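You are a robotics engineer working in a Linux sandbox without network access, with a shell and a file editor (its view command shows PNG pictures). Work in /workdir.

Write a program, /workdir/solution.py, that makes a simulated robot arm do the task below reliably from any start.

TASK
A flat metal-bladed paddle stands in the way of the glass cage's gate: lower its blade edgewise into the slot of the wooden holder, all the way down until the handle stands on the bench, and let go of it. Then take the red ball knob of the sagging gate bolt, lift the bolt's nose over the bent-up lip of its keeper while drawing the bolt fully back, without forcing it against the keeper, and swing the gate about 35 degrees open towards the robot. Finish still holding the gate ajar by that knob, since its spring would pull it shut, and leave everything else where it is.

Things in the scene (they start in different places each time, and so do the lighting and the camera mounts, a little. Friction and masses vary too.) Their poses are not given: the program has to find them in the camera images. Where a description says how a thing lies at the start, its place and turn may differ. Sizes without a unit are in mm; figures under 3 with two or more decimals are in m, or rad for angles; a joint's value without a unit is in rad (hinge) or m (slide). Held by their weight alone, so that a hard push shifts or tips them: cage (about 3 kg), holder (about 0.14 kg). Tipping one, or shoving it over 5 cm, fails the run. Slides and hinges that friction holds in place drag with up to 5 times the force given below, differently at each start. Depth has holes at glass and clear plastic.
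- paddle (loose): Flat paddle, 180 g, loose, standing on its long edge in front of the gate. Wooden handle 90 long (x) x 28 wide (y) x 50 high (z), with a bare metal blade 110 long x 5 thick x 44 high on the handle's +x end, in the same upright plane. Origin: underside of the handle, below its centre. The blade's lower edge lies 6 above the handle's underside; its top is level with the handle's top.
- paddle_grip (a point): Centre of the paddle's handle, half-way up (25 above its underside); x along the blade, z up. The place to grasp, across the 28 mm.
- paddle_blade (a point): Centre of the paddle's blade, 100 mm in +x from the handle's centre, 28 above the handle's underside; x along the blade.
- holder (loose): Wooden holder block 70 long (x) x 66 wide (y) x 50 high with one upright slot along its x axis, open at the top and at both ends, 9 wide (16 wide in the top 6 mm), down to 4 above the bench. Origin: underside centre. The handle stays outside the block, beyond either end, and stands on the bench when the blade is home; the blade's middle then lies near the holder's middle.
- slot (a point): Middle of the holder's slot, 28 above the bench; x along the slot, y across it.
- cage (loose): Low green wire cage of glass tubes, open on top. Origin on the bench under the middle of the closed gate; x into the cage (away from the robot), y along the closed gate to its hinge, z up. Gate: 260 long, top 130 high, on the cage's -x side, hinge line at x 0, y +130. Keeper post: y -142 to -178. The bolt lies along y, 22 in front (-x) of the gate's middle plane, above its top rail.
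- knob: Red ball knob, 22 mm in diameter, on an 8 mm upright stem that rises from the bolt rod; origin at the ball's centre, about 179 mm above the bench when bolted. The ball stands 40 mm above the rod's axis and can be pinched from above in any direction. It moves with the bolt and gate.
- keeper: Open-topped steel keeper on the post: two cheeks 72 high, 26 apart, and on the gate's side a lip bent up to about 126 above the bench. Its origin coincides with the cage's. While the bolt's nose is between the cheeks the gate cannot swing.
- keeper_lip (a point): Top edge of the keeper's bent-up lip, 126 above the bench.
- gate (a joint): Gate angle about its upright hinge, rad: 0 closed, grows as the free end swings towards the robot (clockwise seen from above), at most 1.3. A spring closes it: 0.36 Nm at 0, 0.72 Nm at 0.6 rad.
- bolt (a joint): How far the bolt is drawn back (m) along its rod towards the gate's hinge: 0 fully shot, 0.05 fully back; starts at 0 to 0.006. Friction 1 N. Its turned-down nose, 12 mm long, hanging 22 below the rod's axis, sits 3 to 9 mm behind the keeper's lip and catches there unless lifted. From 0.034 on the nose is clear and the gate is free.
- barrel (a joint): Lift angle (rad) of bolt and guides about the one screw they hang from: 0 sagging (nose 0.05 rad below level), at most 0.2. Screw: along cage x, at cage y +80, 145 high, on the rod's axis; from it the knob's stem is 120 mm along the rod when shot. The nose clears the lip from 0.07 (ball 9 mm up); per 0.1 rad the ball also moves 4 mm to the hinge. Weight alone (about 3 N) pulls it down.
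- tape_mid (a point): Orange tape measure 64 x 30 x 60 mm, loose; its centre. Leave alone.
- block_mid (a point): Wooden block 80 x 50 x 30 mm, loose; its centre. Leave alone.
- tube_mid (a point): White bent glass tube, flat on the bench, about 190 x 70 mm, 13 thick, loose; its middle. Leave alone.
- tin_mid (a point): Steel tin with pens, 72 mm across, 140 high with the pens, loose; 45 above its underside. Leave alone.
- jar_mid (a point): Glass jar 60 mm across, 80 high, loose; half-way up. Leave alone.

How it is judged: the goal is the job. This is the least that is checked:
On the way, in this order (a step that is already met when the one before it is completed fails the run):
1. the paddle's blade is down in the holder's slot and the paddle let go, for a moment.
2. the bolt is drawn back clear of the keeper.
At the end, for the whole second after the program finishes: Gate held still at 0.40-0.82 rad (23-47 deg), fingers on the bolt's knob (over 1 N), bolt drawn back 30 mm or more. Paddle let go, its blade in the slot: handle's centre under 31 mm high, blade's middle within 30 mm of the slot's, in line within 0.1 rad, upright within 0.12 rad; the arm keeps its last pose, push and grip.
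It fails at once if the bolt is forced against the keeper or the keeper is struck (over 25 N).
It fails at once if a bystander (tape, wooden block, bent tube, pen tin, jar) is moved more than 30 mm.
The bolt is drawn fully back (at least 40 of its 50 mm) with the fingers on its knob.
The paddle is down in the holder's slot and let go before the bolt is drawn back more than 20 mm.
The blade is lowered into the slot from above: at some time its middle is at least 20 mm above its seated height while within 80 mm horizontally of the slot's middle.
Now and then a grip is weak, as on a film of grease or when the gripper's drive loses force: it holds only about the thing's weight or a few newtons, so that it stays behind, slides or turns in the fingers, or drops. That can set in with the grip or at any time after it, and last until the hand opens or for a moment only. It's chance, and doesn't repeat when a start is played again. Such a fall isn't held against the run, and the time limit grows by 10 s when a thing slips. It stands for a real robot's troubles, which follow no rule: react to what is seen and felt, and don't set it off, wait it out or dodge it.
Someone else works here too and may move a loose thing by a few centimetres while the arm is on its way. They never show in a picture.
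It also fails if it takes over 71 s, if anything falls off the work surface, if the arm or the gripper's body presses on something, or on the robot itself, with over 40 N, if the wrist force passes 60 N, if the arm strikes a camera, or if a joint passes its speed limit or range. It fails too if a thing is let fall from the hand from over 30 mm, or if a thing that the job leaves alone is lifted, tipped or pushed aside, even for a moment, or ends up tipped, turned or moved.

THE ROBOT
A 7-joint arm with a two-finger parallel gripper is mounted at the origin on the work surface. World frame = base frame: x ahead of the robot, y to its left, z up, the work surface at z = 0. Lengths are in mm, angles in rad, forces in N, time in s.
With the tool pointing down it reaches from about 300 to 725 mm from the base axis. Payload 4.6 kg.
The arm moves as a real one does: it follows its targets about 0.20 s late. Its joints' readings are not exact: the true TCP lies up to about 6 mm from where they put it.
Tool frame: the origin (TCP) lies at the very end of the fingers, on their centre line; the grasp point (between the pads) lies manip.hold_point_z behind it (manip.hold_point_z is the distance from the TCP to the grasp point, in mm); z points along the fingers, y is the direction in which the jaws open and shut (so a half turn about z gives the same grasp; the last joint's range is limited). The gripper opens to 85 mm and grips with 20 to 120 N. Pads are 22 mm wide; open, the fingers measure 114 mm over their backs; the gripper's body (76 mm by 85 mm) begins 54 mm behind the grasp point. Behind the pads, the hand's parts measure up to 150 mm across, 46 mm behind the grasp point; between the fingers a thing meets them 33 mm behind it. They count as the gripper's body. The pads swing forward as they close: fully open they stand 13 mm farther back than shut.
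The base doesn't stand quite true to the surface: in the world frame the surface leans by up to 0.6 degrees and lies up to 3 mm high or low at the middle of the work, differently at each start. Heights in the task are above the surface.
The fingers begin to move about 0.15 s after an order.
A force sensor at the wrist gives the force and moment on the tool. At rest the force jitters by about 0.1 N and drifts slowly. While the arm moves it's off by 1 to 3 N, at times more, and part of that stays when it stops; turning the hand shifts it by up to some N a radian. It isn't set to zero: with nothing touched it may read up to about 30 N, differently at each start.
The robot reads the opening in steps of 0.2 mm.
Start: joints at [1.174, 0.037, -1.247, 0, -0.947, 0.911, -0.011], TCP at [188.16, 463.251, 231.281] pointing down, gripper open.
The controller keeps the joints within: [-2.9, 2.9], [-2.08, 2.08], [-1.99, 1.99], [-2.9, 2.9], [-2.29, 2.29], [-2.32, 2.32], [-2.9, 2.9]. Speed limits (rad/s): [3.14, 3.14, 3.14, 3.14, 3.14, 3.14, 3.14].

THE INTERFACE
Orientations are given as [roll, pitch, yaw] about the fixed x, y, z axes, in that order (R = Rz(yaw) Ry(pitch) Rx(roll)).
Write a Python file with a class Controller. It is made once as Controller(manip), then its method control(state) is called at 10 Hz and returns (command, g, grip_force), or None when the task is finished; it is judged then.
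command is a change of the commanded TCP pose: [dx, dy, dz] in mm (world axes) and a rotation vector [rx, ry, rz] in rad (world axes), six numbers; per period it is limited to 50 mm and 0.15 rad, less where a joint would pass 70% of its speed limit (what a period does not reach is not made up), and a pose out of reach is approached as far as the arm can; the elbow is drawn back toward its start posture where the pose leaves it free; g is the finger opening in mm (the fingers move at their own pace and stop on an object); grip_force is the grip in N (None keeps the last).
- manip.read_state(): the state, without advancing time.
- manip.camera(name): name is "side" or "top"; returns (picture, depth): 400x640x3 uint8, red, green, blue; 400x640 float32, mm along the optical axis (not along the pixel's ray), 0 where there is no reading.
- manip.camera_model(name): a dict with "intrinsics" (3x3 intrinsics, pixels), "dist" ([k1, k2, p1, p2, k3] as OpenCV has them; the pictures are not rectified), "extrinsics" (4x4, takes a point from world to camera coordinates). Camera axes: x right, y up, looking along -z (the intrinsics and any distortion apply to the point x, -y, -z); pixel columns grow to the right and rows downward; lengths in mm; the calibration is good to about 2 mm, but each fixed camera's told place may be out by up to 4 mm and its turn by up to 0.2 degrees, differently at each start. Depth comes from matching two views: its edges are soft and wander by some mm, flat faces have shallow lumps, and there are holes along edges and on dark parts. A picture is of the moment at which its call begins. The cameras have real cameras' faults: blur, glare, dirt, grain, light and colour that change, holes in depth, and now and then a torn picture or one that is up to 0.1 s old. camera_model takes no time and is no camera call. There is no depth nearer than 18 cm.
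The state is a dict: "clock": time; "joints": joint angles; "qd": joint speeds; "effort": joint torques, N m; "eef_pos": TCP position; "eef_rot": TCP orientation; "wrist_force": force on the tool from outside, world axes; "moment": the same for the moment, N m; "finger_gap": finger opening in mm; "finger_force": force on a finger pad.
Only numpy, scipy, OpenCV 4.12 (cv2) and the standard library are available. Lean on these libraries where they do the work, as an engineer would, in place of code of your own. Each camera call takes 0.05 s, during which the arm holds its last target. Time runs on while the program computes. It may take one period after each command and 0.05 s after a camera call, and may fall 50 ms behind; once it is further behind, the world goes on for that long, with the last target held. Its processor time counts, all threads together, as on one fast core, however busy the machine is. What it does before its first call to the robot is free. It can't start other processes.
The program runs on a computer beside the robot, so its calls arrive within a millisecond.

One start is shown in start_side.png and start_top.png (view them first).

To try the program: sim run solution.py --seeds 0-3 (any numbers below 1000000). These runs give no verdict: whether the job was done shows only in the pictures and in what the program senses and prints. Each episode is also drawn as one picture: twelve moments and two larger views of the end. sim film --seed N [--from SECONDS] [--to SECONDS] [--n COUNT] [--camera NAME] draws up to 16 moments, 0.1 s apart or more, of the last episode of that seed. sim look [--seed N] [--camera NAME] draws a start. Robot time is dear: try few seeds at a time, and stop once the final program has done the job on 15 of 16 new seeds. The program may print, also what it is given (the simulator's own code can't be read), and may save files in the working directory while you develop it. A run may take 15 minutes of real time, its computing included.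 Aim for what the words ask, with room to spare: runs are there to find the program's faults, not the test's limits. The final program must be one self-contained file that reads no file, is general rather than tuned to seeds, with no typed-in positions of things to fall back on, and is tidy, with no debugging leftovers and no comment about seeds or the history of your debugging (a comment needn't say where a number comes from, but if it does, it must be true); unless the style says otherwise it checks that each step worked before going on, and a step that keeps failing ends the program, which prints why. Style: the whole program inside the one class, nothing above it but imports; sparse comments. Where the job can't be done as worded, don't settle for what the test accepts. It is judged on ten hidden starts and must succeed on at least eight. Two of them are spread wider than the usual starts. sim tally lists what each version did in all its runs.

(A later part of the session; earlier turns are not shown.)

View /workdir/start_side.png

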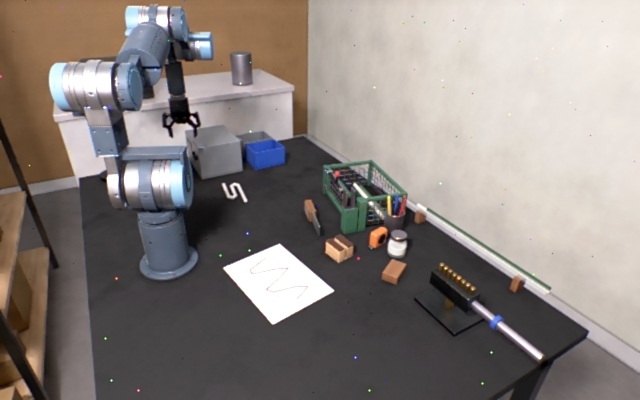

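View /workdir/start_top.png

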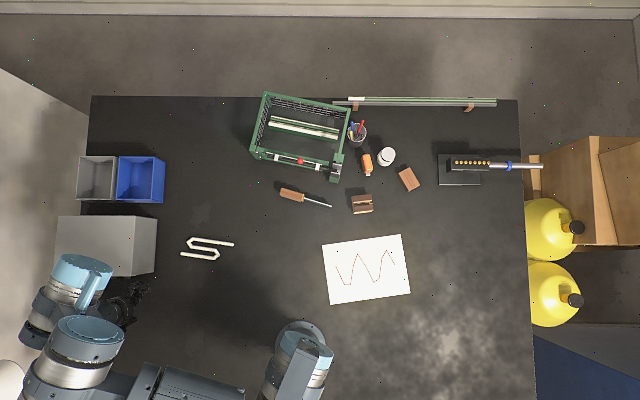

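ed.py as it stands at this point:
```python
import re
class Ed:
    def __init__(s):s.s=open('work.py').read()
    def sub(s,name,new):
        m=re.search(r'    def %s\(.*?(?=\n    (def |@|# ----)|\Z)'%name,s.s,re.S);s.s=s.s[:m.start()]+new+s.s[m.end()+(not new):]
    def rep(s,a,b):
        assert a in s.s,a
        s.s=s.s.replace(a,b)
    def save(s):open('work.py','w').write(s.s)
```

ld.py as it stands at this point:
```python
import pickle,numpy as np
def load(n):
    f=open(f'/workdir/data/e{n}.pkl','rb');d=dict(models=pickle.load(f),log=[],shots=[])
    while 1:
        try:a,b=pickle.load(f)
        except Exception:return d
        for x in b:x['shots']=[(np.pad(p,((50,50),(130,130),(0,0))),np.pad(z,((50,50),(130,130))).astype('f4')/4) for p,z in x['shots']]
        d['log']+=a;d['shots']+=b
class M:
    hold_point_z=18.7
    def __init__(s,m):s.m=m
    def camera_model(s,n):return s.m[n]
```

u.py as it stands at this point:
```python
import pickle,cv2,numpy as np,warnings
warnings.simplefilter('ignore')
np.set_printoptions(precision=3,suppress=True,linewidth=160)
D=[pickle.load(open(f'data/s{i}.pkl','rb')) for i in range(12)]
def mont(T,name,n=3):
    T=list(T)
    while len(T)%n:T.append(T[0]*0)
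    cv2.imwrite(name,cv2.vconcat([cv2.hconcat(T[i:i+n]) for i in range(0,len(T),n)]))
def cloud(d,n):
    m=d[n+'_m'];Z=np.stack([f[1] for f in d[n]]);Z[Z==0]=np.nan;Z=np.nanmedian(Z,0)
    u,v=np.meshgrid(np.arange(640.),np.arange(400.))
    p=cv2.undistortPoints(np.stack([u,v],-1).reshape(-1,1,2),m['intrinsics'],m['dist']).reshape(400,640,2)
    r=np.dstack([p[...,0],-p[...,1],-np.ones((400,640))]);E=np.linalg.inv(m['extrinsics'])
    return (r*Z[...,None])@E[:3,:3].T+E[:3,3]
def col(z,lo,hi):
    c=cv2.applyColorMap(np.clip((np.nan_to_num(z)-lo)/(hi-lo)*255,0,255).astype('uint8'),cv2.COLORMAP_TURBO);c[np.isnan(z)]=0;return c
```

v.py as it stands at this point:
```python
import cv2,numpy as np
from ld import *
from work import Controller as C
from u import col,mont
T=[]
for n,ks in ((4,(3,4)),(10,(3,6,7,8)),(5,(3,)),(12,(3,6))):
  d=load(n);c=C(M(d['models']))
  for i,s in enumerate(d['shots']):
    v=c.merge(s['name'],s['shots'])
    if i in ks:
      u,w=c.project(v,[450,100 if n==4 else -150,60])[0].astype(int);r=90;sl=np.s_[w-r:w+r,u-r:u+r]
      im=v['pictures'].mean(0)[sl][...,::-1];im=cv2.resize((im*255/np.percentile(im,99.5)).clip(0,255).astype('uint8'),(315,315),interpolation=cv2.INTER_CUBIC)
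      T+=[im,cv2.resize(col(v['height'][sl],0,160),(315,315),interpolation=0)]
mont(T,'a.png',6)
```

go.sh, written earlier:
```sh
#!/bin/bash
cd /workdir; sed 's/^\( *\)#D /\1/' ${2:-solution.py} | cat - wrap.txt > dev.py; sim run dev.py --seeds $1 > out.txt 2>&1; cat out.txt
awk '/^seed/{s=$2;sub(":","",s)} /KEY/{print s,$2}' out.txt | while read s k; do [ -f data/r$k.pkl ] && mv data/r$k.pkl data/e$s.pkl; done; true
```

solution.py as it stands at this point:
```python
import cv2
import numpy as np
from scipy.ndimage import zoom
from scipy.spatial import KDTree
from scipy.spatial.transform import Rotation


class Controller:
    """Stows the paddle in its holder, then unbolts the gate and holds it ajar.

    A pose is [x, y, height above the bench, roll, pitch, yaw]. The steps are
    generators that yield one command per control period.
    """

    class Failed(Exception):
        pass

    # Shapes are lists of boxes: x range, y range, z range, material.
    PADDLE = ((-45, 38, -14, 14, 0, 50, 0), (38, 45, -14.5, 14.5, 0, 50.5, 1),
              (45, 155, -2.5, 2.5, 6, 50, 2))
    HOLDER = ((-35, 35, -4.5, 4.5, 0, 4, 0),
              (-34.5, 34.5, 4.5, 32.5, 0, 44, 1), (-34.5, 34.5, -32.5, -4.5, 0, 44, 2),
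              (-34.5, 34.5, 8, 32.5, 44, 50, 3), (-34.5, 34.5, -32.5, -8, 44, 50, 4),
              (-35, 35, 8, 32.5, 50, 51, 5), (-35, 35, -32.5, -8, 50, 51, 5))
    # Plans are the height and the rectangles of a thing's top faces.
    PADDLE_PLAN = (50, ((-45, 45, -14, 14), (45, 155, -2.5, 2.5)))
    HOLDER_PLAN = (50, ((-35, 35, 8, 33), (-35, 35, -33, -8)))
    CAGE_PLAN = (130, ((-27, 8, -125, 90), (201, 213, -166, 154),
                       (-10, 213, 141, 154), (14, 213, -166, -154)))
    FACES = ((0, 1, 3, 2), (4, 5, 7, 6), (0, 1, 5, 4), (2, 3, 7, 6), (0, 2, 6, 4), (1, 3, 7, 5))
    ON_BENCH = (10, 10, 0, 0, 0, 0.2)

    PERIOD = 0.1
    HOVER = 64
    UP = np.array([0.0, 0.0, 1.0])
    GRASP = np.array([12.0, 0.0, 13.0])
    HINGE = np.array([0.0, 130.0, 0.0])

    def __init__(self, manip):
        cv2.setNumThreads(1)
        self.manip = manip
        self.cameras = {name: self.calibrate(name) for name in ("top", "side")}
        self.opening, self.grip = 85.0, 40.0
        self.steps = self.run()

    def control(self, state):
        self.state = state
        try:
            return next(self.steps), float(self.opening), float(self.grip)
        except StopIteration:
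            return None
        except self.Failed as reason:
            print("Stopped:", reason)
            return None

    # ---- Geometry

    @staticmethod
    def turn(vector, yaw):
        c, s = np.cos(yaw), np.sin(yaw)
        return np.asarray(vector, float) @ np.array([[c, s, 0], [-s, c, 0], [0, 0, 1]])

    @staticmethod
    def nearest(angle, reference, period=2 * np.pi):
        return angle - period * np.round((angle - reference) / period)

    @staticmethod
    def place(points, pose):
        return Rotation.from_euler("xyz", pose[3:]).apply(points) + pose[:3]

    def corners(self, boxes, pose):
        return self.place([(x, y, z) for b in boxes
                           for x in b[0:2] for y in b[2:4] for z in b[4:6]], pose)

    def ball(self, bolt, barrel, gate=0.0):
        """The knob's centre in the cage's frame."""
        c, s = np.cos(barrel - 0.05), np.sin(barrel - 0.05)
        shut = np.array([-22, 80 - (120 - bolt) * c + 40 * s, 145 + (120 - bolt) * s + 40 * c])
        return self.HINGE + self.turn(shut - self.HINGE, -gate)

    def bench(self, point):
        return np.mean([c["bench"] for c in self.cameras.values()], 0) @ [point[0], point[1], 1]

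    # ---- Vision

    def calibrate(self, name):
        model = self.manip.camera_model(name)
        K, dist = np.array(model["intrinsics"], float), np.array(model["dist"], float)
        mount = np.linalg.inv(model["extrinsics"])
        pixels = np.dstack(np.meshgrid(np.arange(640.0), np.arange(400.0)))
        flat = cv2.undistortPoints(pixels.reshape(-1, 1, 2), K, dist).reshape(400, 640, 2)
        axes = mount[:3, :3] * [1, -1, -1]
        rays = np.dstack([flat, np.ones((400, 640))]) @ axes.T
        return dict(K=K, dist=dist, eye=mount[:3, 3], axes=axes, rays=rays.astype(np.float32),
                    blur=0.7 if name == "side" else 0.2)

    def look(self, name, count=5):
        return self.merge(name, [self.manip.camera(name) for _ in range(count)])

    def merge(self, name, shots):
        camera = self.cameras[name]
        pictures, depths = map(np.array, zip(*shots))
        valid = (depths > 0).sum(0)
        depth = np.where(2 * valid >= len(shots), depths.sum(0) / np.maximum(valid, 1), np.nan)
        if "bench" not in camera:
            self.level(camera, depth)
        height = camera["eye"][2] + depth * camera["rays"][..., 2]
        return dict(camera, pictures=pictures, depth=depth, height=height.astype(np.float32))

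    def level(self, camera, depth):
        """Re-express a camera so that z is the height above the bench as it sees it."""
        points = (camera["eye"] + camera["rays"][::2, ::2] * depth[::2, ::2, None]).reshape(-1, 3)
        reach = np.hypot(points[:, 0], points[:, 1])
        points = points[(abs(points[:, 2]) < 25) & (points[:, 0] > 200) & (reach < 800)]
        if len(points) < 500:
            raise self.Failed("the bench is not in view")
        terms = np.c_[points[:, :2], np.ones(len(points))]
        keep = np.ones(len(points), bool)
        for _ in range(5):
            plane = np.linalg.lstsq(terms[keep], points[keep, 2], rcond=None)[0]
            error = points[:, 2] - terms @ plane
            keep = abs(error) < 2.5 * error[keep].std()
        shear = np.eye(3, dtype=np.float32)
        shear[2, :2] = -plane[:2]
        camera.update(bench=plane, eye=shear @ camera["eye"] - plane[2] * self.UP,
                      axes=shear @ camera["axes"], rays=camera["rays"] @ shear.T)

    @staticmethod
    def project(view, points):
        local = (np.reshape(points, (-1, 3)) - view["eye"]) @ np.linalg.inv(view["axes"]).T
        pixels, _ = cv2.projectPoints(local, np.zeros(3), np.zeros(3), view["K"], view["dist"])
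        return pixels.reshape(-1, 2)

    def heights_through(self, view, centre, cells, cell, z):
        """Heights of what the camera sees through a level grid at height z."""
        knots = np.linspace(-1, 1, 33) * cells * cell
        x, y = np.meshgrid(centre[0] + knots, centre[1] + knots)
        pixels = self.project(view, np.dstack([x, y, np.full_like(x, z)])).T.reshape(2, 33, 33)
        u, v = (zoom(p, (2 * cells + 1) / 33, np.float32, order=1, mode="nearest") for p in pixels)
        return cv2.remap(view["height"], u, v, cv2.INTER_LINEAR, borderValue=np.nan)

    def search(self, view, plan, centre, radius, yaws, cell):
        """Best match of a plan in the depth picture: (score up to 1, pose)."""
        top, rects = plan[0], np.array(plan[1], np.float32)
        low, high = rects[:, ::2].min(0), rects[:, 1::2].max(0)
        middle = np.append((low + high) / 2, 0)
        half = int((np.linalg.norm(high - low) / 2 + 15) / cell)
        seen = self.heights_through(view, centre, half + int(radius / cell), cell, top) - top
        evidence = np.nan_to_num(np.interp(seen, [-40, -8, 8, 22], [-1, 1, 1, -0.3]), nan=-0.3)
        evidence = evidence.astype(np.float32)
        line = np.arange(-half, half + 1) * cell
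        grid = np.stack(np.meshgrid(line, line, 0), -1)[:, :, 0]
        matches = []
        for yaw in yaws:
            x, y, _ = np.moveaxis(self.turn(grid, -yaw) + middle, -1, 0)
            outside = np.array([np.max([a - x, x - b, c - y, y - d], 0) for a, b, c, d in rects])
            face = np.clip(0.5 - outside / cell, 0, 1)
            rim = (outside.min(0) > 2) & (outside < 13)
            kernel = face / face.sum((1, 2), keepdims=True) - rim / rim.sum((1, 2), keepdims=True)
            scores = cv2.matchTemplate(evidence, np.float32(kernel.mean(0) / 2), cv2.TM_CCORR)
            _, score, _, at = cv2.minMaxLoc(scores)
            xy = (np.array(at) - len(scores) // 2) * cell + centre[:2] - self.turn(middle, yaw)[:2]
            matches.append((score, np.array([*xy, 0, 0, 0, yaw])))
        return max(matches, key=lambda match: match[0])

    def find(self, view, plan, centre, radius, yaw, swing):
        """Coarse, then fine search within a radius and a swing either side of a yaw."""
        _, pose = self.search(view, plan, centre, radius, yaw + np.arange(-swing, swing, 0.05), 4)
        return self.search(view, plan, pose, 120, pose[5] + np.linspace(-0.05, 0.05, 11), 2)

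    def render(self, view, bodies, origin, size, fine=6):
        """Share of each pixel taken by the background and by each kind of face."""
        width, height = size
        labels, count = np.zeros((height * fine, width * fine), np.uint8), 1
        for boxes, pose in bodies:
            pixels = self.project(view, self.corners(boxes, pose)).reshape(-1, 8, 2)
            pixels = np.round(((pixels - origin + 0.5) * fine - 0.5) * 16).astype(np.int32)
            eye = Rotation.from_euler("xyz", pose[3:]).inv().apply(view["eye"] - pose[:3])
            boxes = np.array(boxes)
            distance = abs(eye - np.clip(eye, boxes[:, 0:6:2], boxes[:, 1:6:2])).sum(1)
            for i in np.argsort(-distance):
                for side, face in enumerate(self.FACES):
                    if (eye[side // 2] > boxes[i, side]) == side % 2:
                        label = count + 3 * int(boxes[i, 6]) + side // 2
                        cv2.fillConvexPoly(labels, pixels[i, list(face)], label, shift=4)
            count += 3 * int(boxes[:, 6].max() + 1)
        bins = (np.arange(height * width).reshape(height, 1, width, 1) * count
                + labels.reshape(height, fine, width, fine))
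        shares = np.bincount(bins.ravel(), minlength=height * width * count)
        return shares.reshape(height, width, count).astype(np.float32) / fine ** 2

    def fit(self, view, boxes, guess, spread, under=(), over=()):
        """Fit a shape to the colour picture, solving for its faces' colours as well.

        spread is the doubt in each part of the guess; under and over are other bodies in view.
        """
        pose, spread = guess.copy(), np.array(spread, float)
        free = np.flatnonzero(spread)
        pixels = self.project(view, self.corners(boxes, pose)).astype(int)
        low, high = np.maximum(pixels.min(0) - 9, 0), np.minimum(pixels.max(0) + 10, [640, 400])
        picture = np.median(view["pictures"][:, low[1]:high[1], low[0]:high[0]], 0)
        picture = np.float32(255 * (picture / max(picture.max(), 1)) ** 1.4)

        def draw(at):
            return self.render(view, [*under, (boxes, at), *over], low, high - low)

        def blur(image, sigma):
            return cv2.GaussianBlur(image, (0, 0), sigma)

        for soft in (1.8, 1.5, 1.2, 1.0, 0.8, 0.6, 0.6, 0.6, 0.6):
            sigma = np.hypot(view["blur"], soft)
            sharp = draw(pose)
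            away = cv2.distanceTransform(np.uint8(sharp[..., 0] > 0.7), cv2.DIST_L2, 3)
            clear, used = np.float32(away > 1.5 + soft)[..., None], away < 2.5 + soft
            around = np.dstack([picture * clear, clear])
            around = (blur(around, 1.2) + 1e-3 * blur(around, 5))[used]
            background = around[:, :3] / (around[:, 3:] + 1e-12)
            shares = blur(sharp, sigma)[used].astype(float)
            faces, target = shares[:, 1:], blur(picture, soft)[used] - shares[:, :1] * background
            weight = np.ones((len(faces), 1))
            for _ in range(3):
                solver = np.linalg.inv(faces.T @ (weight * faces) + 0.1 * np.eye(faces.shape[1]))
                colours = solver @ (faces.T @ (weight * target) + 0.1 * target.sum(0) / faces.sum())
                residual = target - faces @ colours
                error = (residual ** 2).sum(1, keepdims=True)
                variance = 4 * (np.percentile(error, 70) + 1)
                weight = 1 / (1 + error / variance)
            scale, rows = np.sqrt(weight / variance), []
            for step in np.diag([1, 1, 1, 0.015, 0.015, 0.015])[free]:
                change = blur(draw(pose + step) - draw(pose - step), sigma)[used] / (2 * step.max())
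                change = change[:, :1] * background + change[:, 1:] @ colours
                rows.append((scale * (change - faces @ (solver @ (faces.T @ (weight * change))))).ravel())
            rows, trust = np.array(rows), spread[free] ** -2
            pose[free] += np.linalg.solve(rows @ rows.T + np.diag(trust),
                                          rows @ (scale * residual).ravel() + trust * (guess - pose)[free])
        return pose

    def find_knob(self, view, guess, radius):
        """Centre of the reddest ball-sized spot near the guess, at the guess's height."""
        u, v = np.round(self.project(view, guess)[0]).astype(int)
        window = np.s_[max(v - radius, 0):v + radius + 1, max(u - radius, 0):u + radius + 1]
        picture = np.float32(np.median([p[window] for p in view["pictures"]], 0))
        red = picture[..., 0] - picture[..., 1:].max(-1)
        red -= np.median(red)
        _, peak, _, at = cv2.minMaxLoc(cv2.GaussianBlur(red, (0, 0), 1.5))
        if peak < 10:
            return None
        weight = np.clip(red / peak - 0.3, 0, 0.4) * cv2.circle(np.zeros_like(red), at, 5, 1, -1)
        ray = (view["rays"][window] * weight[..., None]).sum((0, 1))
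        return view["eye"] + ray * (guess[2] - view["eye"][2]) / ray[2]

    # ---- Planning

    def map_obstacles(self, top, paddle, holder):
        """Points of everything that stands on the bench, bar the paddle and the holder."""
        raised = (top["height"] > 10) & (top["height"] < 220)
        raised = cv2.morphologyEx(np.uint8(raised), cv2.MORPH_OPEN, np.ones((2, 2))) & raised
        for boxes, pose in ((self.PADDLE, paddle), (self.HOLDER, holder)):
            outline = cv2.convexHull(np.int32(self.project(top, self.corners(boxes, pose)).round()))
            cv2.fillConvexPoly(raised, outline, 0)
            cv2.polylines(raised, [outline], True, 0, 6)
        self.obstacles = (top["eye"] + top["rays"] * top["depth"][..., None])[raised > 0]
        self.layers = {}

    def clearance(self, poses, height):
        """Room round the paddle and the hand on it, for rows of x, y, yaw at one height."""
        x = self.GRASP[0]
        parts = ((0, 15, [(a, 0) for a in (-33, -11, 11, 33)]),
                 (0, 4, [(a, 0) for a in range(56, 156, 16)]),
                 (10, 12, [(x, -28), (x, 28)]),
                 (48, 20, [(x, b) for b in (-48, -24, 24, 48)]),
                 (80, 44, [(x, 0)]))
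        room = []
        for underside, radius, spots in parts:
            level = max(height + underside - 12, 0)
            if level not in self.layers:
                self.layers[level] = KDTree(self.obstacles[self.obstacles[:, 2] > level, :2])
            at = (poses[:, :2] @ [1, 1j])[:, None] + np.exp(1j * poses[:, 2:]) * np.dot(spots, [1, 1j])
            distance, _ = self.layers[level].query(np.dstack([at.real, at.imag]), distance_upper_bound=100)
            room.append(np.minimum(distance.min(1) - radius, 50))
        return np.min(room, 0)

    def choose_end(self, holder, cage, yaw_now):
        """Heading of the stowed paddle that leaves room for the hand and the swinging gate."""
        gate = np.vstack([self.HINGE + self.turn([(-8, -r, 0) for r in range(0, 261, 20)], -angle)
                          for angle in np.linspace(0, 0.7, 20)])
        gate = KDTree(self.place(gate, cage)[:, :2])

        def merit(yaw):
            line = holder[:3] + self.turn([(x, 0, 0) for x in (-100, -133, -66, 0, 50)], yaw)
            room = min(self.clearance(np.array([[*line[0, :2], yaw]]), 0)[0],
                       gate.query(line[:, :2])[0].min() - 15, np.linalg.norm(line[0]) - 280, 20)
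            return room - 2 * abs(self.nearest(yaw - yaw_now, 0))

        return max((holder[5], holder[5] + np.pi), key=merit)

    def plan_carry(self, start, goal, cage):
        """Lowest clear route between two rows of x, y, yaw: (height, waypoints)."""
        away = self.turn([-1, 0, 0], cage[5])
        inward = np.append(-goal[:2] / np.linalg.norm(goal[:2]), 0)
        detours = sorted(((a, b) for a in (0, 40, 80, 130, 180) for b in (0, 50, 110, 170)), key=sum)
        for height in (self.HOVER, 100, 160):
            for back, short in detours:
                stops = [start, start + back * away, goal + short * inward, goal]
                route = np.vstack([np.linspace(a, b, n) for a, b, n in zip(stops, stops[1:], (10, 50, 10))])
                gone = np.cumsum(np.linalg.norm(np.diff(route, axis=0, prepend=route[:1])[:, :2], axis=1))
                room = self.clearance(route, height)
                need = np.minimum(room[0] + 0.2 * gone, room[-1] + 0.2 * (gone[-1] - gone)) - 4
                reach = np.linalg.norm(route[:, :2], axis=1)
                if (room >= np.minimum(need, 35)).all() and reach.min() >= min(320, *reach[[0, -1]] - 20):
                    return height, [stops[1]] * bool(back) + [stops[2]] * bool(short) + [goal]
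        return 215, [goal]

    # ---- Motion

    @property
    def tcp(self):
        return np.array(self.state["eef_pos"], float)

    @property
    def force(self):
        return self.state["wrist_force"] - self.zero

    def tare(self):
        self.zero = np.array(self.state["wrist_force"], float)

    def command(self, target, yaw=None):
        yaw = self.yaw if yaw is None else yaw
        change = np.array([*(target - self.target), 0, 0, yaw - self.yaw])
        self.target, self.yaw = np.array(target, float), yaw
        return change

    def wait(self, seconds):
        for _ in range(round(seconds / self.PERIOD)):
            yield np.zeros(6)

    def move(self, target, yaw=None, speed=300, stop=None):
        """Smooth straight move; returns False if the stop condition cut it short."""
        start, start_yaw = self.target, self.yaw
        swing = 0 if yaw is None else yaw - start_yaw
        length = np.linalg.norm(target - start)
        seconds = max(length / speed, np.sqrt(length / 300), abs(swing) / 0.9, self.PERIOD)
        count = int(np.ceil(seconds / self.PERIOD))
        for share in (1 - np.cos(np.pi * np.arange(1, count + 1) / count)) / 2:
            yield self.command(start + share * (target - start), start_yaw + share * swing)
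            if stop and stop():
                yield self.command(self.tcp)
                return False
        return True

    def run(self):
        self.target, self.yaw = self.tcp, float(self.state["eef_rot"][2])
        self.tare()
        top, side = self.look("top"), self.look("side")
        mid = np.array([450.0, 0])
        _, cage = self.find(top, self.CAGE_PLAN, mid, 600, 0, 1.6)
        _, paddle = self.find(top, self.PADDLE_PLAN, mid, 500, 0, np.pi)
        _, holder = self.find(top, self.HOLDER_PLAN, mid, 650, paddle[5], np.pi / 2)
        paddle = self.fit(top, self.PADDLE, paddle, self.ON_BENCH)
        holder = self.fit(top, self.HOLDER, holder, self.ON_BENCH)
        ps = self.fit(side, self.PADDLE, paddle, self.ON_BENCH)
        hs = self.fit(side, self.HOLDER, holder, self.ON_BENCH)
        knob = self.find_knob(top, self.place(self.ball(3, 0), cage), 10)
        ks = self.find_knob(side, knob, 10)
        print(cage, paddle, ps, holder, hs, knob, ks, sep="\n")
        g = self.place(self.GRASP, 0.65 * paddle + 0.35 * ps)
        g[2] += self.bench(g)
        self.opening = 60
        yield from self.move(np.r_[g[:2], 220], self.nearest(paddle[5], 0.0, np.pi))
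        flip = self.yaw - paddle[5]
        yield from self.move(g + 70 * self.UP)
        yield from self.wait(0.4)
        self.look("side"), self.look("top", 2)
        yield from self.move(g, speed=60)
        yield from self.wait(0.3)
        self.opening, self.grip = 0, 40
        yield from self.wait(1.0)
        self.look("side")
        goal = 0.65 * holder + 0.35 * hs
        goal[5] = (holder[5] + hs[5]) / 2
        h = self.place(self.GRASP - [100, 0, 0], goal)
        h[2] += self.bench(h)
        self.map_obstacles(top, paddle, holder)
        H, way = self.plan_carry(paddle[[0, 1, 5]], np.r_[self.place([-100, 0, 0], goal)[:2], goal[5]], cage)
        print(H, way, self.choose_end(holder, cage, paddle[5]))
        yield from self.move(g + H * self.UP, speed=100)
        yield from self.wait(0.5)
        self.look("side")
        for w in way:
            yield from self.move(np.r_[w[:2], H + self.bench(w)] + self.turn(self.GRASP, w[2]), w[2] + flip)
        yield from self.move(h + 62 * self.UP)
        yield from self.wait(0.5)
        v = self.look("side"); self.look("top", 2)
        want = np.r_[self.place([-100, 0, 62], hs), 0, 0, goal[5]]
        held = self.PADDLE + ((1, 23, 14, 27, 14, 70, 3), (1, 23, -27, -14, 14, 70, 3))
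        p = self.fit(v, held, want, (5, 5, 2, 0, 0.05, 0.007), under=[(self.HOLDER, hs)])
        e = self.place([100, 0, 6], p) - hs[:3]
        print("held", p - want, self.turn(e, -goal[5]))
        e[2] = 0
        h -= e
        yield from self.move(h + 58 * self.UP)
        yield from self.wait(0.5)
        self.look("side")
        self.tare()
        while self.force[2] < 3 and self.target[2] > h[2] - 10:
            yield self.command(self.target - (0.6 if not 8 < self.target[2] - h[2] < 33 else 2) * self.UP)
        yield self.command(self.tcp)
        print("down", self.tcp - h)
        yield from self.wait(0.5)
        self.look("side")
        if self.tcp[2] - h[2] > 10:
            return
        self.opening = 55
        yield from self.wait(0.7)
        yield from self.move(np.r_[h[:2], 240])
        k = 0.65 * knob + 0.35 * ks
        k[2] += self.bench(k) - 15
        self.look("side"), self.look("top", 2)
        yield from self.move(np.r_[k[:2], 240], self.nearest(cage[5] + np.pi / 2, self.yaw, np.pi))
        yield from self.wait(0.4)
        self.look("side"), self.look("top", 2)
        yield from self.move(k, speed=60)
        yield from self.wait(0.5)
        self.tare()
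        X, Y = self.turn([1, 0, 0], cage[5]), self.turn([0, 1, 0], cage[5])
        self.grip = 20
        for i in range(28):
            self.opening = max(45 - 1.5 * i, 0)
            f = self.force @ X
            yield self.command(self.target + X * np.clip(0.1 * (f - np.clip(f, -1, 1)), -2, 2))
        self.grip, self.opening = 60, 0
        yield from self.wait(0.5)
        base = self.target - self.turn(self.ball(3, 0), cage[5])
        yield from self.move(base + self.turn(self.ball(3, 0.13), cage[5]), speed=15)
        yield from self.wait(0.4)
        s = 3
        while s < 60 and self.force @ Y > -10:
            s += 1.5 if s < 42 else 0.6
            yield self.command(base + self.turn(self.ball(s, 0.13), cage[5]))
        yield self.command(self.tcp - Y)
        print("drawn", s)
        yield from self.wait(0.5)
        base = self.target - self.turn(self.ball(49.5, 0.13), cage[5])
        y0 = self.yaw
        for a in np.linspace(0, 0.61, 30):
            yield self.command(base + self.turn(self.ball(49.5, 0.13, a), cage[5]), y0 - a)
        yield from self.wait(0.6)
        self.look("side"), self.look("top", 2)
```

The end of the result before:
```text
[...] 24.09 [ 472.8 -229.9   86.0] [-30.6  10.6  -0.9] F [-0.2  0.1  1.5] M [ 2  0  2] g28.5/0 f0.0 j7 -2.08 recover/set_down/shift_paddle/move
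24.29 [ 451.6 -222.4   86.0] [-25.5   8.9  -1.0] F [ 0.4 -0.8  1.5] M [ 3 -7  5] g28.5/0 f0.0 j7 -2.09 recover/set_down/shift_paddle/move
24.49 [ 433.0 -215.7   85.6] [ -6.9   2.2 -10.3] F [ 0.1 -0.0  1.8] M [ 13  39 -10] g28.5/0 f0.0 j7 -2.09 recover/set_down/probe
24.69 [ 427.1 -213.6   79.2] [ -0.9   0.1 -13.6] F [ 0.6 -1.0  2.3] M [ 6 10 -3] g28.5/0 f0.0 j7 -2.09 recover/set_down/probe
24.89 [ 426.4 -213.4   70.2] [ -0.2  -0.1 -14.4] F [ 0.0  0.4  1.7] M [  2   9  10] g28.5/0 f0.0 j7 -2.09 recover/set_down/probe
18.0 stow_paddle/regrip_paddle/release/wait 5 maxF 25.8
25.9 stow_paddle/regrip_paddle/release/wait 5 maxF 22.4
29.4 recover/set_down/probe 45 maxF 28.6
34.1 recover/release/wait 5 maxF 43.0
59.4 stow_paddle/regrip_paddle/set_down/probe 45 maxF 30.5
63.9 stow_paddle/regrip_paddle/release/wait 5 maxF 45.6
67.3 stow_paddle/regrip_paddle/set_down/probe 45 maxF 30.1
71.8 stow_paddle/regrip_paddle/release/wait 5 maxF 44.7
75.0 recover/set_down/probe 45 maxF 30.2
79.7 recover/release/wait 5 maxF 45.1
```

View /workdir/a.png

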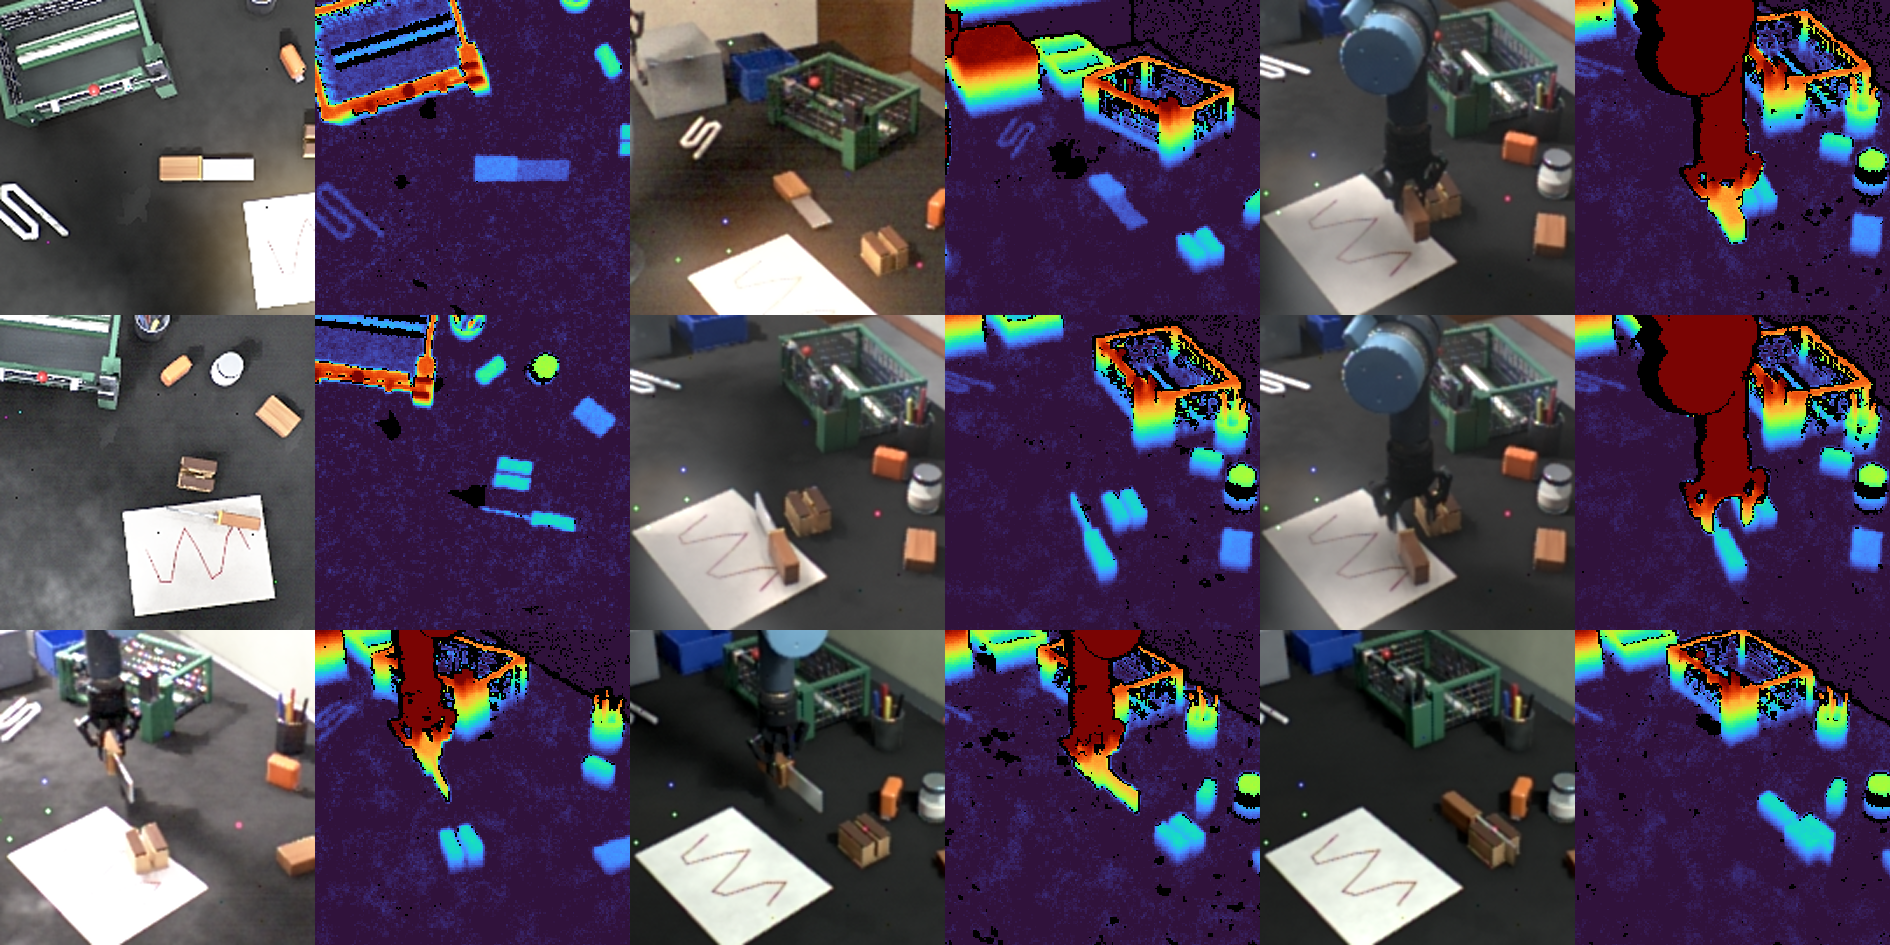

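```bash
cd /workdir; python3 - <<'E'
from ed import Ed
e=Ed()
e.rep("BLADE_HULL = ((45, 155, -2.5, 2.5, 6, 50),)","PADDLE_HULL = ((-45, 45, -14, 14, 0, 50), (45, 155, -2.5, 2.5, 6, 50))")
e.sub('sight_blade','''    def sight_paddle(self, side, expected):
        """The held paddle's pose in the side camera's depth picture; it must not have slipped."""
        x, y, z = self.unplace(side["points"], expected).T
        hand = (abs(x - self.GRASP[0]) < 20) & (abs(y) > 8) | (x < 70) & (z > 57)
        mine = (abs(y) < 24) & (z > -5) & ~hand
        free = self.align(side, self.PADDLE_HULL, expected, (6, 6, 10, 0, 0.1, 0), 25, mine)
        sag = (self.place([60, 0, 28], expected) - self.place([60, 0, 28], free))[2]
        #D print(' sag', round(sag, 1), round(free[4], 3), end=';')
        if abs(sag) > 9 or abs(free[4]) > 0.13:
            raise self.Slipped("the paddle has shifted in the fingers")
        return self.align(side, self.PADDLE_HULL, expected, (6, 6, 0, 0, 0, 0), 18, mine)
''')
e.rep("sight_blade","sight_paddle")
e.rep('''            self.reference = side["height"]
''','''            self.seen["hull"] = self.align(side, self.HOLDER_HULL, self.seen["holder"], self.ON_BENCH, 10)
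            self.reference = side["height"]
''')
e.rep("    HOVER = 64\n","    SKIM = 24\n    HOVER = 66\n")
e.sub('plan_carry','''    def holder_gap(self, poses):
        """Room between the holder and a low paddle, for rows of x, y, yaw."""
        centre = (self.world["holder"][:2] - poses[:, :2]) @ [1, 1j] * np.exp(-1j * poses[:, 2])
        return abs(centre - np.clip(centre.real, -45, 145)) - 58

    def plan_carry(self, start, goal):
        """Lowest clear route between two rows of x, y, yaw: (height, waypoints short of the holder)."""
        away = self.turn([-1, 0, 0], self.cage[5])
        approaches = [(-150, 0)] + [(x, side * y) for side in (1, -1)
                                    for x, y in ((-130, 55), (-70, 95), (0, 100), (0, 170))]
        routes = [np.array([start, start + back * away, goal + self.turn([x, y, 0], goal[2]), goal])
                  for back in (0, 40, 80, 130, 180) for x, y in approaches]
        routes.sort(key=lambda stops: np.linalg.norm(np.diff(stops[:, :2], axis=0), axis=1).sum())
        for height in (self.SKIM, self.HOVER, 105, 165):
            widest, best = 6, None
            for stops in routes:
                route = np.vstack([np.linspace(*leg) for leg in zip(stops, stops[1:], (8, 40, 12))])
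                gone = np.r_[0, np.cumsum(np.linalg.norm(np.diff(route[:, :2], axis=0), axis=1))]
                reach = np.linalg.norm(route[:, :2], axis=1)
                if reach.min() < min(310, *reach[[0, -1]] - 15) or reach.max() > max(700, *reach[[0, -1]]):
                    continue
                room = np.r_[self.clearance(route[:-12], height),
                             self.clearance(route[-12:], max(height, self.HOVER))]
                if height < self.HOVER:
                    room[:-12] = np.minimum(room[:-12], self.holder_gap(route[:-12]))
                # Either end may be a tight spot, so long as the route leads out of it.
                tight = room < np.minimum(room[0] + 0.2 * gone, room[-1] + 0.2 * (gone[-1] - gone)) - 4
                margin = room[tight].min(initial=30)
                if margin > widest + 2:
                    widest, best = margin, stops
                if widest >= 28:
                    break
            if widest > (18 if height < self.HOVER else 10):
                return height, best[1:3]
        return 215, routes[0][1:3]
''')
e.sub('set_down','''    def set_down(self):
        """Stand the held paddle on the nearest free piece of bench."""
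        here, height = self.in_hand()
        spots = here + [self.turn([r, 0, 0], a) for r in range(0, 200, 20) for a in np.arange(0, 6.2, 0.4)]
        reach = 220 - abs(np.linalg.norm(spots[:, :2], axis=1) - 505)
        room = np.min([self.clearance(spots, 0), self.holder_gap(spots), reach], 0).clip(max=10)
        if room[0] < (0 if height < self.SKIM + 5 else 10):
            height = max(height, self.HOVER + 15)
            yield from self.shift_paddle(here, height, 70)
            yield from self.shift_paddle(spots[np.argmax(room)], height, 120)
        if not (yield from self.lower_paddle(38, 45)):
            self.grip = 20
            yield from self.lower_paddle(-6, 8)
''')
e.rep("lower_blade","lower_paddle")
e.sub('regrip_paddle','''    def regrip_paddle(self):
        yield self.command(self.tcp + 0.6 * (self.target - self.tcp) * [1, 1, 0])
        paddle, height = self.in_hand()
        if height < 48 and self.stowed(self.in_view(), self.seen["holder"]):
            # Resting on the holder, it needs a sound grip before it can be lifted clear.
            yield from self.release(44)
            yield from self.grasp_paddle(paddle, 18, 25)
        yield from self.set_down()
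        yield from self.release(46)
        yield from self.tare()
        yield from self.grasp_paddle(self.in_hand()[0], 0, 25)
''')
e.rep('''    def grasp_paddle(self, paddle):
        yield from self.move(self.hand_on(paddle, 0), speed=60, limit=5)''','''    def grasp_paddle(self, paddle, height, speed):
        yield from self.move(self.hand_on(paddle, height), speed=speed, limit=5)''')
e.rep("yield from self.grasp_paddle(paddle)\n","yield from self.grasp_paddle(paddle, 0, 60)\n")
e.rep('''        self.check_cage(side)
        if self.moved''','''        if np.linalg.norm(paddle[:2] - self.cage[:2]) < 200:
            self.check_cage(side)
        if self.moved''')
e.rep('''        yield from self.settle()
        self.sight_paddle(self.look''','''        yield from self.shift_paddle(stops[-1], max(height, self.HOVER), 90, self.check_grip)
        yield from self.settle()
        self.sight_paddle(self.look''')
e.sub('aim_blade','''    def aim_blade(self):
        """Line the blade up with the slot as the side camera sees them both."""
        for attempt in range(4):
            seat = self.seat(self.world["holder"])
            yield from self.shift_paddle(seat, self.in_hand()[1], 180, self.check_grip)
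            yield from self.shift_paddle(seat, self.HOVER, 120)
            yield from self.settle()
            side, expected = self.look("side"), self.in_view()
            moved = self.moved(side, self.HOLDER, self.seen["holder"])
            if moved or attempt:
                hull = self.sight_holder(side, expected)
                holder = self.fit(side, self.HOLDER, hull, (3, 3, 0, 0, 0, 0.05), over=[(self.HELD, expected)])
                change = holder - self.seen["holder"]
                #D print(' follow', change[[0, 1, 5]], (hull - holder)[[0, 1, 5]])
                self.world["holder"] += change
                self.seen.update(holder=holder, hull=hull)
                self.reference = side["height"]
                moved = np.linalg.norm(change * [1, 1, 0, 0, 0, 70]) > 5
            if not moved:
                break
            if abs(self.choose_end(seat[2]) - seat[2]) > np.pi / 2:
                yield from self.carry_paddle()
        else:
            raise self.Failed("the holder does not keep still")
        by_depth = self.sight_paddle(side, expected)
        by_colour = self.fit(side, self.HELD, by_depth, (6, 6, 0, 0, 0, 0),
                             under=[(self.HOLDER, self.seen["holder"])])
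        offset = (by_depth - self.seen["hull"] + by_colour - self.seen["holder"])[:2] / 2
        #D print(' miss', *[self.turn(b[:3], -seat[2])[:2] + [100, 0] for b in (by_depth - self.seen['hull'], by_colour - self.seen['holder'])])
        seat = self.seat(np.r_[seat[:2] - offset, self.world["holder"][2:]])
        yield from self.shift_paddle(seat, self.HOVER - 11, 60)
        yield from self.settle()
''')
e.rep('''            if not way or not strays:''','''            self.check_grip()
            if not way or not strays:''')
e.rep('''                yield self.command(self.target + direction * ((self.tcp - self.target) @ direction))''','''                lead = (self.target - self.tcp) @ direction
                yield self.command(self.target - direction * (lead + relief))''')
e.rep("threshold, checks=()","threshold, relief=0.0, checks=()");e.rep("2.5, [self.check_paddle]","2.5, 0.3, [self.check_paddle]");e.rep("14, 12, [self.check_knob","14, 12, 0.5, [self.check_knob")
e.rep('''                return
            yield np.zeros(6)
''','''                return
            if self.force[2] > 10 and self.target[2] < self.tcp[2]:
                yield self.command(self.tcp + 3 * self.UP)
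                raise self.Failed("the hand came down on something")
            yield np.zeros(6)
''')
e.save()
E
cat > v.py <<'E'
import re,numpy as np,time,io,contextlib
from ld import *
from u import D
exec(re.sub(r'#D ','',open('work.py').read()));C=Controller
T={1:.8,2:6.28,3:8.94,4:-1.63,5:2.6,6:1.87,7:3.03,8:3.55,9:4.04,10:.98,11:-.17,12:.8,13:.73}
for n in range(1,14):
    d=load(n);c=C(M(d['models']));print('\n==',n,T[n],end=' ')
    it=iter(d['shots']);c.look=lambda n,k=5:c.merge(n,next(it)['shots'])
    with contextlib.redirect_stdout(io.StringIO()):c.survey()
    p=c.world['paddle'][[0,1,5]];t=time.time();c.heading=c.choose_end(p[2]);h,st=c.plan_carry(p,c.seat(c.world['holder']));print(h,st.round().ravel(),round(time.time()-t,2))
    for s in it:
        if s['name']=='top':
            if n not in(2,11):break
            continue
        v=c.merge('side',s['shots']);p=s['state']['eef_pos']
        if 22<s['state']['finger_gap']<30 and p[2]<100 and (p[1]<-80 or n in(5,12)):
            h=c.seen['holder'];e=np.r_[p[:2],64,0,0,c.nearest(s['state']['eef_rot'][2],1.57 if n==10 else -1.57,np.pi)];e[:2]+=(h-c.world['holder'])[:2]-c.turn([20,0,0],e[5])[:2]
            hull=c.seen['hull']
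            if c.moved(v,c.HOLDER,h):hull=c.sight_holder(v,e);h=c.fit(v,c.HOLDER,hull,(3,3,0,0,0,.05),over=[(c.HELD,e)])
            try:
                a=c.sight_paddle(v,e);b=c.fit(v,c.HELD,a,(6,6,0,0,0,0),under=[(c.HOLDER,h)]);m=[c.turn(x[:3],-e[5])[:2]+[100,0] for x in(a-hull,b-h)];print(*m,'err',round((m[0]+m[1])[1]/2-T[n],1))
            except c.Failed as x:print(x)
E
python3 v.py
```

```text

== 1 0.8  room 50; room 50;24 [ 457.  237.   -2.  407. -223.   -2.] 0.01
 changed 0 735; sag 0.7 0.019;[-0.351  0.221] [-1.982 -0.073] err -0.7

== 2 6.28  room 50; room 50;24 [ 476.   37.   -2.  419. -181.   -2.] 0.01
 changed 305 892; locate holder 0.61; sag 3.0 0.028;[-11.903 -12.512] [-13.823 -12.325] err -18.7
 changed 338 978; locate holder 0.63; sag 1.2 0.046;[-6.986  4.898] [-8.708  6.249] err -0.7

== 3 8.94  room 50; room -8;24 [ 494.  125.   -1.  561. -151.   -2.] 0.02
 changed 300 722; locate holder 0.53; sag -1.4 0.009;[21.874 13.797] [25.696 11.715] err 3.8
 changed 311 741; locate holder 0.57; sag -2.5 0.06;[-4.602  8.523] [-4.134  6.401] err -1.5

== 4 -1.63  room 50; room 50;24 [473. 194.  -1. 496.  11.  -2.] 0.01

== 5 2.6  room 50; room 50;24 [416. 196.  -1. 411.  -8.  -2.] 0.01
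 changed 0 914; sag 3.6 0.038;[-140.354    3.213] [-138.637    1.193] err -0.4
 changed 0 755; sag 2.1 0.021;[0.12  3.478] [9.271 1.47 ] err -0.1

== 6 1.87  room 50; room 43;24 [ 379.   62.   -2.  422. -210.   -1.] 0.01
 changed 0 728; sag -0.1 0.03;[-0.803 -0.792] [-0.78   2.646] err -0.9

== 7 3.03  room 6; room 20;24 [366. 281.  -1. 538. -85.  -2.] 0.03
 changed 0 656; sag 0.8 0.065;[-1.791 -1.943] [0.505 0.504] err -3.7
 changed 0 686; sag 0.5 0.065;[-7.515  0.31 ] [-4.399  3.26 ] err -1.2

== 8 3.55  room 50; room 50;24 [492. 129.  -1. 454. -69.  -2.] 0.01
 changed 198 739; locate holder 0.56; sag 1.1 0.033;[ 7.86  -5.554] [ 2.978 -4.502] err -8.6
 changed 234 793; locate holder 0.65; sag 1.6 0.036;[-4.314  3.561] [-9.34   2.561] err -0.5

== 9 4.04  room 50; room 50;24 [ 509.  140.   -1.  487. -142.   -2.] 0.01
 changed 429 827; locate holder 0.74; sag 4.6 0.052;[-18.718  19.973] [-8.532 15.928] err 13.9
 changed 343 689; locate holder 0.65; sag 4.6 0.051;[-1.976  5.713] [3.454 2.453] err 0.0

== 10 0.98  room 50; room 50;24 [520.  93.  -1. 485.  19.  -2.] 0.01
 changed 0 337; sag -1.0 -0.027;[ 1.28  87.138] [ 1.769 78.729] err 82.0
 changed 0 277; sag 2.6 -0.015;[ 1.608 86.987] [-1.46  80.087] err 82.6
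 changed 0 343; sag -2.1 -0.04;[ 1.    87.447] [ 2.473 78.724] err 82.1

== 11 -0.17  room 50; room 50;24 [ 453.  256.   -2.  492. -156.   -2.] 0.01
 changed 0 828; sag 11.8 0.0;the paddle has shifted in the fingers
 changed 0 882; sag 0.9 0.042;[-1.897 -1.321] [-0.318 -0.822] err -0.9
 changed 0 783; sag 0.9 0.015;[  0.916 -40.478] [  1.258 -39.76 ] err -39.9
 changed 0 849; sag 0.3 0.029;[-2.767 -0.993] [-0.629 -1.462] err -1.1

== 12 0.8  room 50; room 30;24 [471. 202.  -2. 446. -90.  -2.] 0.01
 changed 0 795; sag 2.4 0.059;[-120.277  -53.079] [-121.934  -51.112] err -52.9
 changed 0 679; sag -0.5 0.045;[ 0.364 -3.117] [-1.567 -0.318] err -2.5

== 13 0.73  room 15; room -17;24 [ 515.  144.   -2.  467. -130.   -1.] 0.03
 changed 222 422; locate holder 0.53; sag 2.2 0.035;[-17.687  24.619] [-23.188  26.321] err 24.7
 changed 264 438; locate holder 0.51; sag 3.2 0.029;[ 1.765 -2.465] [-0.75   2.166] err -0.9
```

```bash
cd /workdir; python3 - <<'E'
from ed import Ed
e=Ed()
e.rep("((-35, 35, 7, 33, 0, 50), (-35, 35, -33, -7, 0, 50))","((-33.5, 33.5, 7.5, 31.5, 0, 49), (-33.5, 33.5, -31.5, -7.5, 0, 49))")
e.rep("# Plainer shapes for the depth picture.","# Plainer shapes for the depth picture, which rounds off the holder's edges.")
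e.rep("(48, 20, [(x, b) for b in (-48, -24, 24, 48)]),","(52, 14, [(x, -40), (x, 40)]),\n                 (78, 20, [(x, b) for b in (-50, -25, 25, 50)]),").replace if False else e.rep("(48, 20, [(x, b) for b in (-48, -24, 24, 48)]),","(52, 14, [(x, -40), (x, 40)]),\n                 (78, 20, [(x, b) for b in (-50, -25, 25, 50)]),")
e.rep("min(room, 12) - 2","min(room, 8) - 2")
e.save()
E
python3 v.py | grep -oE "err -?[0-4]\.[0-9]$|room.*;[0-9]+ " | tr '\n' ' '; echo
cat > faults.txt <<'E'
FAULTS={950056:('flip',),643560:('carry_paddle',1.2,30,28.5),679914:('swing_gate',2.0,30,21.5),794261:('insert_blade',0.3,30,28.6)}
E
./go.sh 4,5,10,12
```

```text
room 50; room 50;24  err -0.1 room 50; room 50;24  err -0.1 room 50; room -8;24  err -0.2 room 50; room 50;24  room 50; room 50;24  err -0.2 err 0.1 room 50; room 43;24  err -0.2 room 6; room 34;24  err -3.0 err -0.5 room 50; room 50;24  err 0.0 room 50; room 50;24  err 0.3 room 50; room 50;24  room 50; room 50;24  err -0.2 err -0.4 room 50; room 44;24  err -1.8 room 15; room -7;24  err -0.1 
seed 4: ran (49.35 s, 0.6 s of it while the program computed)
  peaks (forces smoothed over 0.04 s; joint_speed as a share of its limit): {'wrist_N': 26.98, 'joint_speed': 0.33}
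  printed:
    KEY 643560
     locate cage 0.57; locate holder 0.76; locate paddle 0.8;[473.662 194.993  -1.447] [ 495.213 -238.211    1.561] [ 0.253 -2.489  0.017] survey 5.7 [581.128 252.657   0.319]
     stowed [333.865  10.603   0.132]
     room 50; room 50; knob [ 2.171 -2.995  0.   ]; changed 0 543; room 50; room 50; carry 24 [472.8 193.8  -1.4 496.   10.8  -1.6]
    Gripping again at 10.2 s: the grip has gone weak
     stowed [182.15    0.568   0.002]
     room 50; room 50; carry 24 [491.5  42.8  -1.6 496.   10.8  -1.6]
     sag 0.9 0.045; changed 0 745; sag 3.4 0.061; miss [-15.905   0.09 ] [-14.06   -1.212]
     landed True 0.6 [-2.409 -0.467  8.95 ] 25.1
     locate holder 0.46; handle 120 proud 0; stowed [-3.377  3.142  0.011]
     knob [ 0.99  -0.202  0.   ]; touch [-4.777 -0.395  0.008 -0.419  3.058]
     raised [ 0.687 -0.549 -5.867]
     drawn 50.67129389523028 [ -1.249 -11.344  -0.741]
     ajar [ 4.257 -4.804  2.018] 18.745 49.71009135246277
seed 5: ran (65.32 s, 0.72 s of it while the program computed)
  peaks (forces smoothed over 0.04 s; joint_speed as a share of its limit): {'wrist_N': 23.21, 'joint_speed': 0.46}
  printed:
    KEY 679914
     locate cage 0.62; locate holder 0.77; locate paddle 0.73;[417.595 195.982  -1.491] [ 359.127 -252.423    1.36 ] [-1.928 -1.52   0.004] survey 3.4 [541.835 259.981   0.349]
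     stowed [355.072   7.915   0.288]
     room 50; room 50; knob [1.221 3.193 0.   ]; changed 0 628; room 50; room 50; carry 24 [416.1 195.6  -1.5 410.2  -8.5  -1.8]
     sag 1.5 -0.006; changed 0 784; sag 3.0 0.038; miss [-1.677  3.66 ] [6.311 1.861]
     landed True 1.3 [-3.726 -2.963 12.77 ] 19.5167
     locate holder 0.43; handle 113 proud 0; stowed [ 3.06   3.013 -0.   ]
     knob [-0.794  0.39   0.   ]; touch [-5.022 -0.155  0.008  0.871  1.149]
     raised [-1.273 -1.574 -5.364]
     drawn 50.60667203378886 [ -2.118 -14.016   1.064]
    Trying again at 46.0 s: the grip has gone weak
     locate cage 0.62; survey 50.0 [541.835 259.981   0.349]
     knob [-0.505 -0.943  0.   ]; touch [-5.627  0.301 -0.017 -1.722 -1.828]
     raised [ 0.329  0.279 -8.647]
     drawn 50.64002022917684 [ -1.172 -11.131  -1.156]
     ajar [ 5.571 -4.37   0.365] 18.745 49.706711769104004
seed 10: ran (43.67 s, 0.52 s of it while the program computed)
  peaks (forces smoothed over 0.04 s; joint_speed as a share of its limit): {'wrist_N': 23.03, 'joint_speed': 0.44}
  printed:
    KEY 950056
     locate cage 0.59; locate holder 0.71; locate paddle 0.78;[521.253  92.262  -1.463] [ 451.326 -231.425    1.443] [-0.897  6.358 -0.025] survey 8.0 [648.528 115.348  -0.091]
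     stowed [231.608 -48.627   0.247]
     room 50; room 50; knob [0.513 1.674 0.   ]; changed 0 687; room 50; room 50; carry 24 [ 519.5   93.3   -1.5  268.9 -304.7    1.4]
     sag 2.7 0.008; changed 0 315; sag 5.4 0.011; miss [3.128 1.712] [-8.486 -1.763]
     landed True 1.7 [-3.391  0.421 11.262] 21.5667
     locate holder 0.44; handle 184 proud 0; stowed [4.086 2.935 0.016]
     knob [0.141 1.478 0.   ]; touch [-5.203  0.783 -0.023 -0.67  -0.823]
     raised [ 0.639 -1.083 -5.399]
     drawn 53.16086075428679 [ -1.53  -10.9    -1.064]
     ajar [ 5.921 -0.881  3.102] 18.745 49.87756133079529
seed 12: ran (63.08 s, 0.72 s of it while the program computed)
  peaks (forces smoothed over 0.04 s; joint_speed as a share of its limit): {'wrist_N': 28.81, 'joint_speed': 0.32}
  printed:
    KEY 794261
     locate cage 0.64; locate holder 0.82; locate paddle 0.7;[474.231 201.408  -1.774] [ 512.462 -319.974   -1.533] [-1.945  5.949  0.028] survey 6.2 [601.631 237.699   0.039]
     stowed [-423.957  -40.164   -0.25 ]
     room 44; room 49; knob [-0.101 -0.346  0.   ]; changed 0 336; room 44; room 49; carry 24 [470.7 201.9  -1.8 445.6 -90.5  -1.5]
    Gripping again at 8.0 s: the grip has gone weak
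     stowed [-424.609  -33.184   -0.267]
     room 44; room 49; carry 24 [470.  201.9  -1.8 445.6 -90.5  -1.5]
     sag 1.9 0.017; changed 0 635; sag -0.3 0.043; miss [-1.822 -1.835] [-3.134 -1.174]
     BLOCKED 35.85323751024075 [-3.34  -0.376 11.923]
    Gripping again at 18.6 s: the grip has gone weak
     stowed [ 2.496  1.682 -0.017]
     room 44; room 49; carry 66 [ 582.1 -188.7   -1.5  555.4  -85.2   -1.5]
     sag -0.4 0.006; changed 0 593; sag 0.6 0.051; miss [13.267 -1.645] [13.429 -1.518]
     landed True 0.7 [-5.304  2.793 16.63 ] 40.625
     locate holder 0.49; handle 132 proud 0; stowed [ 1.934 -2.314  0.065]
     knob [-0.149 -0.089  0.   ]; touch [-3.673  0.285 -0.021 -3.724 -0.305]
     raised [ 1.935 -1.499 -4.98 ]
     drawn 52.21265527598757 [ 1.283 -9.751 -1.332]
     ajar [ 6.073 -1.275 -1.232] 18.908 49.570128321647644
seed 4 drawn, picture: /workdir/pics/film_36_4.png
seed 5 drawn, picture: /workdir/pics/film_36_5.png
seed 10 drawn, picture: /workdir/pics/film_36_10.png
seed 12 drawn, picture: /workdir/pics/film_36_12.png
4 run
```

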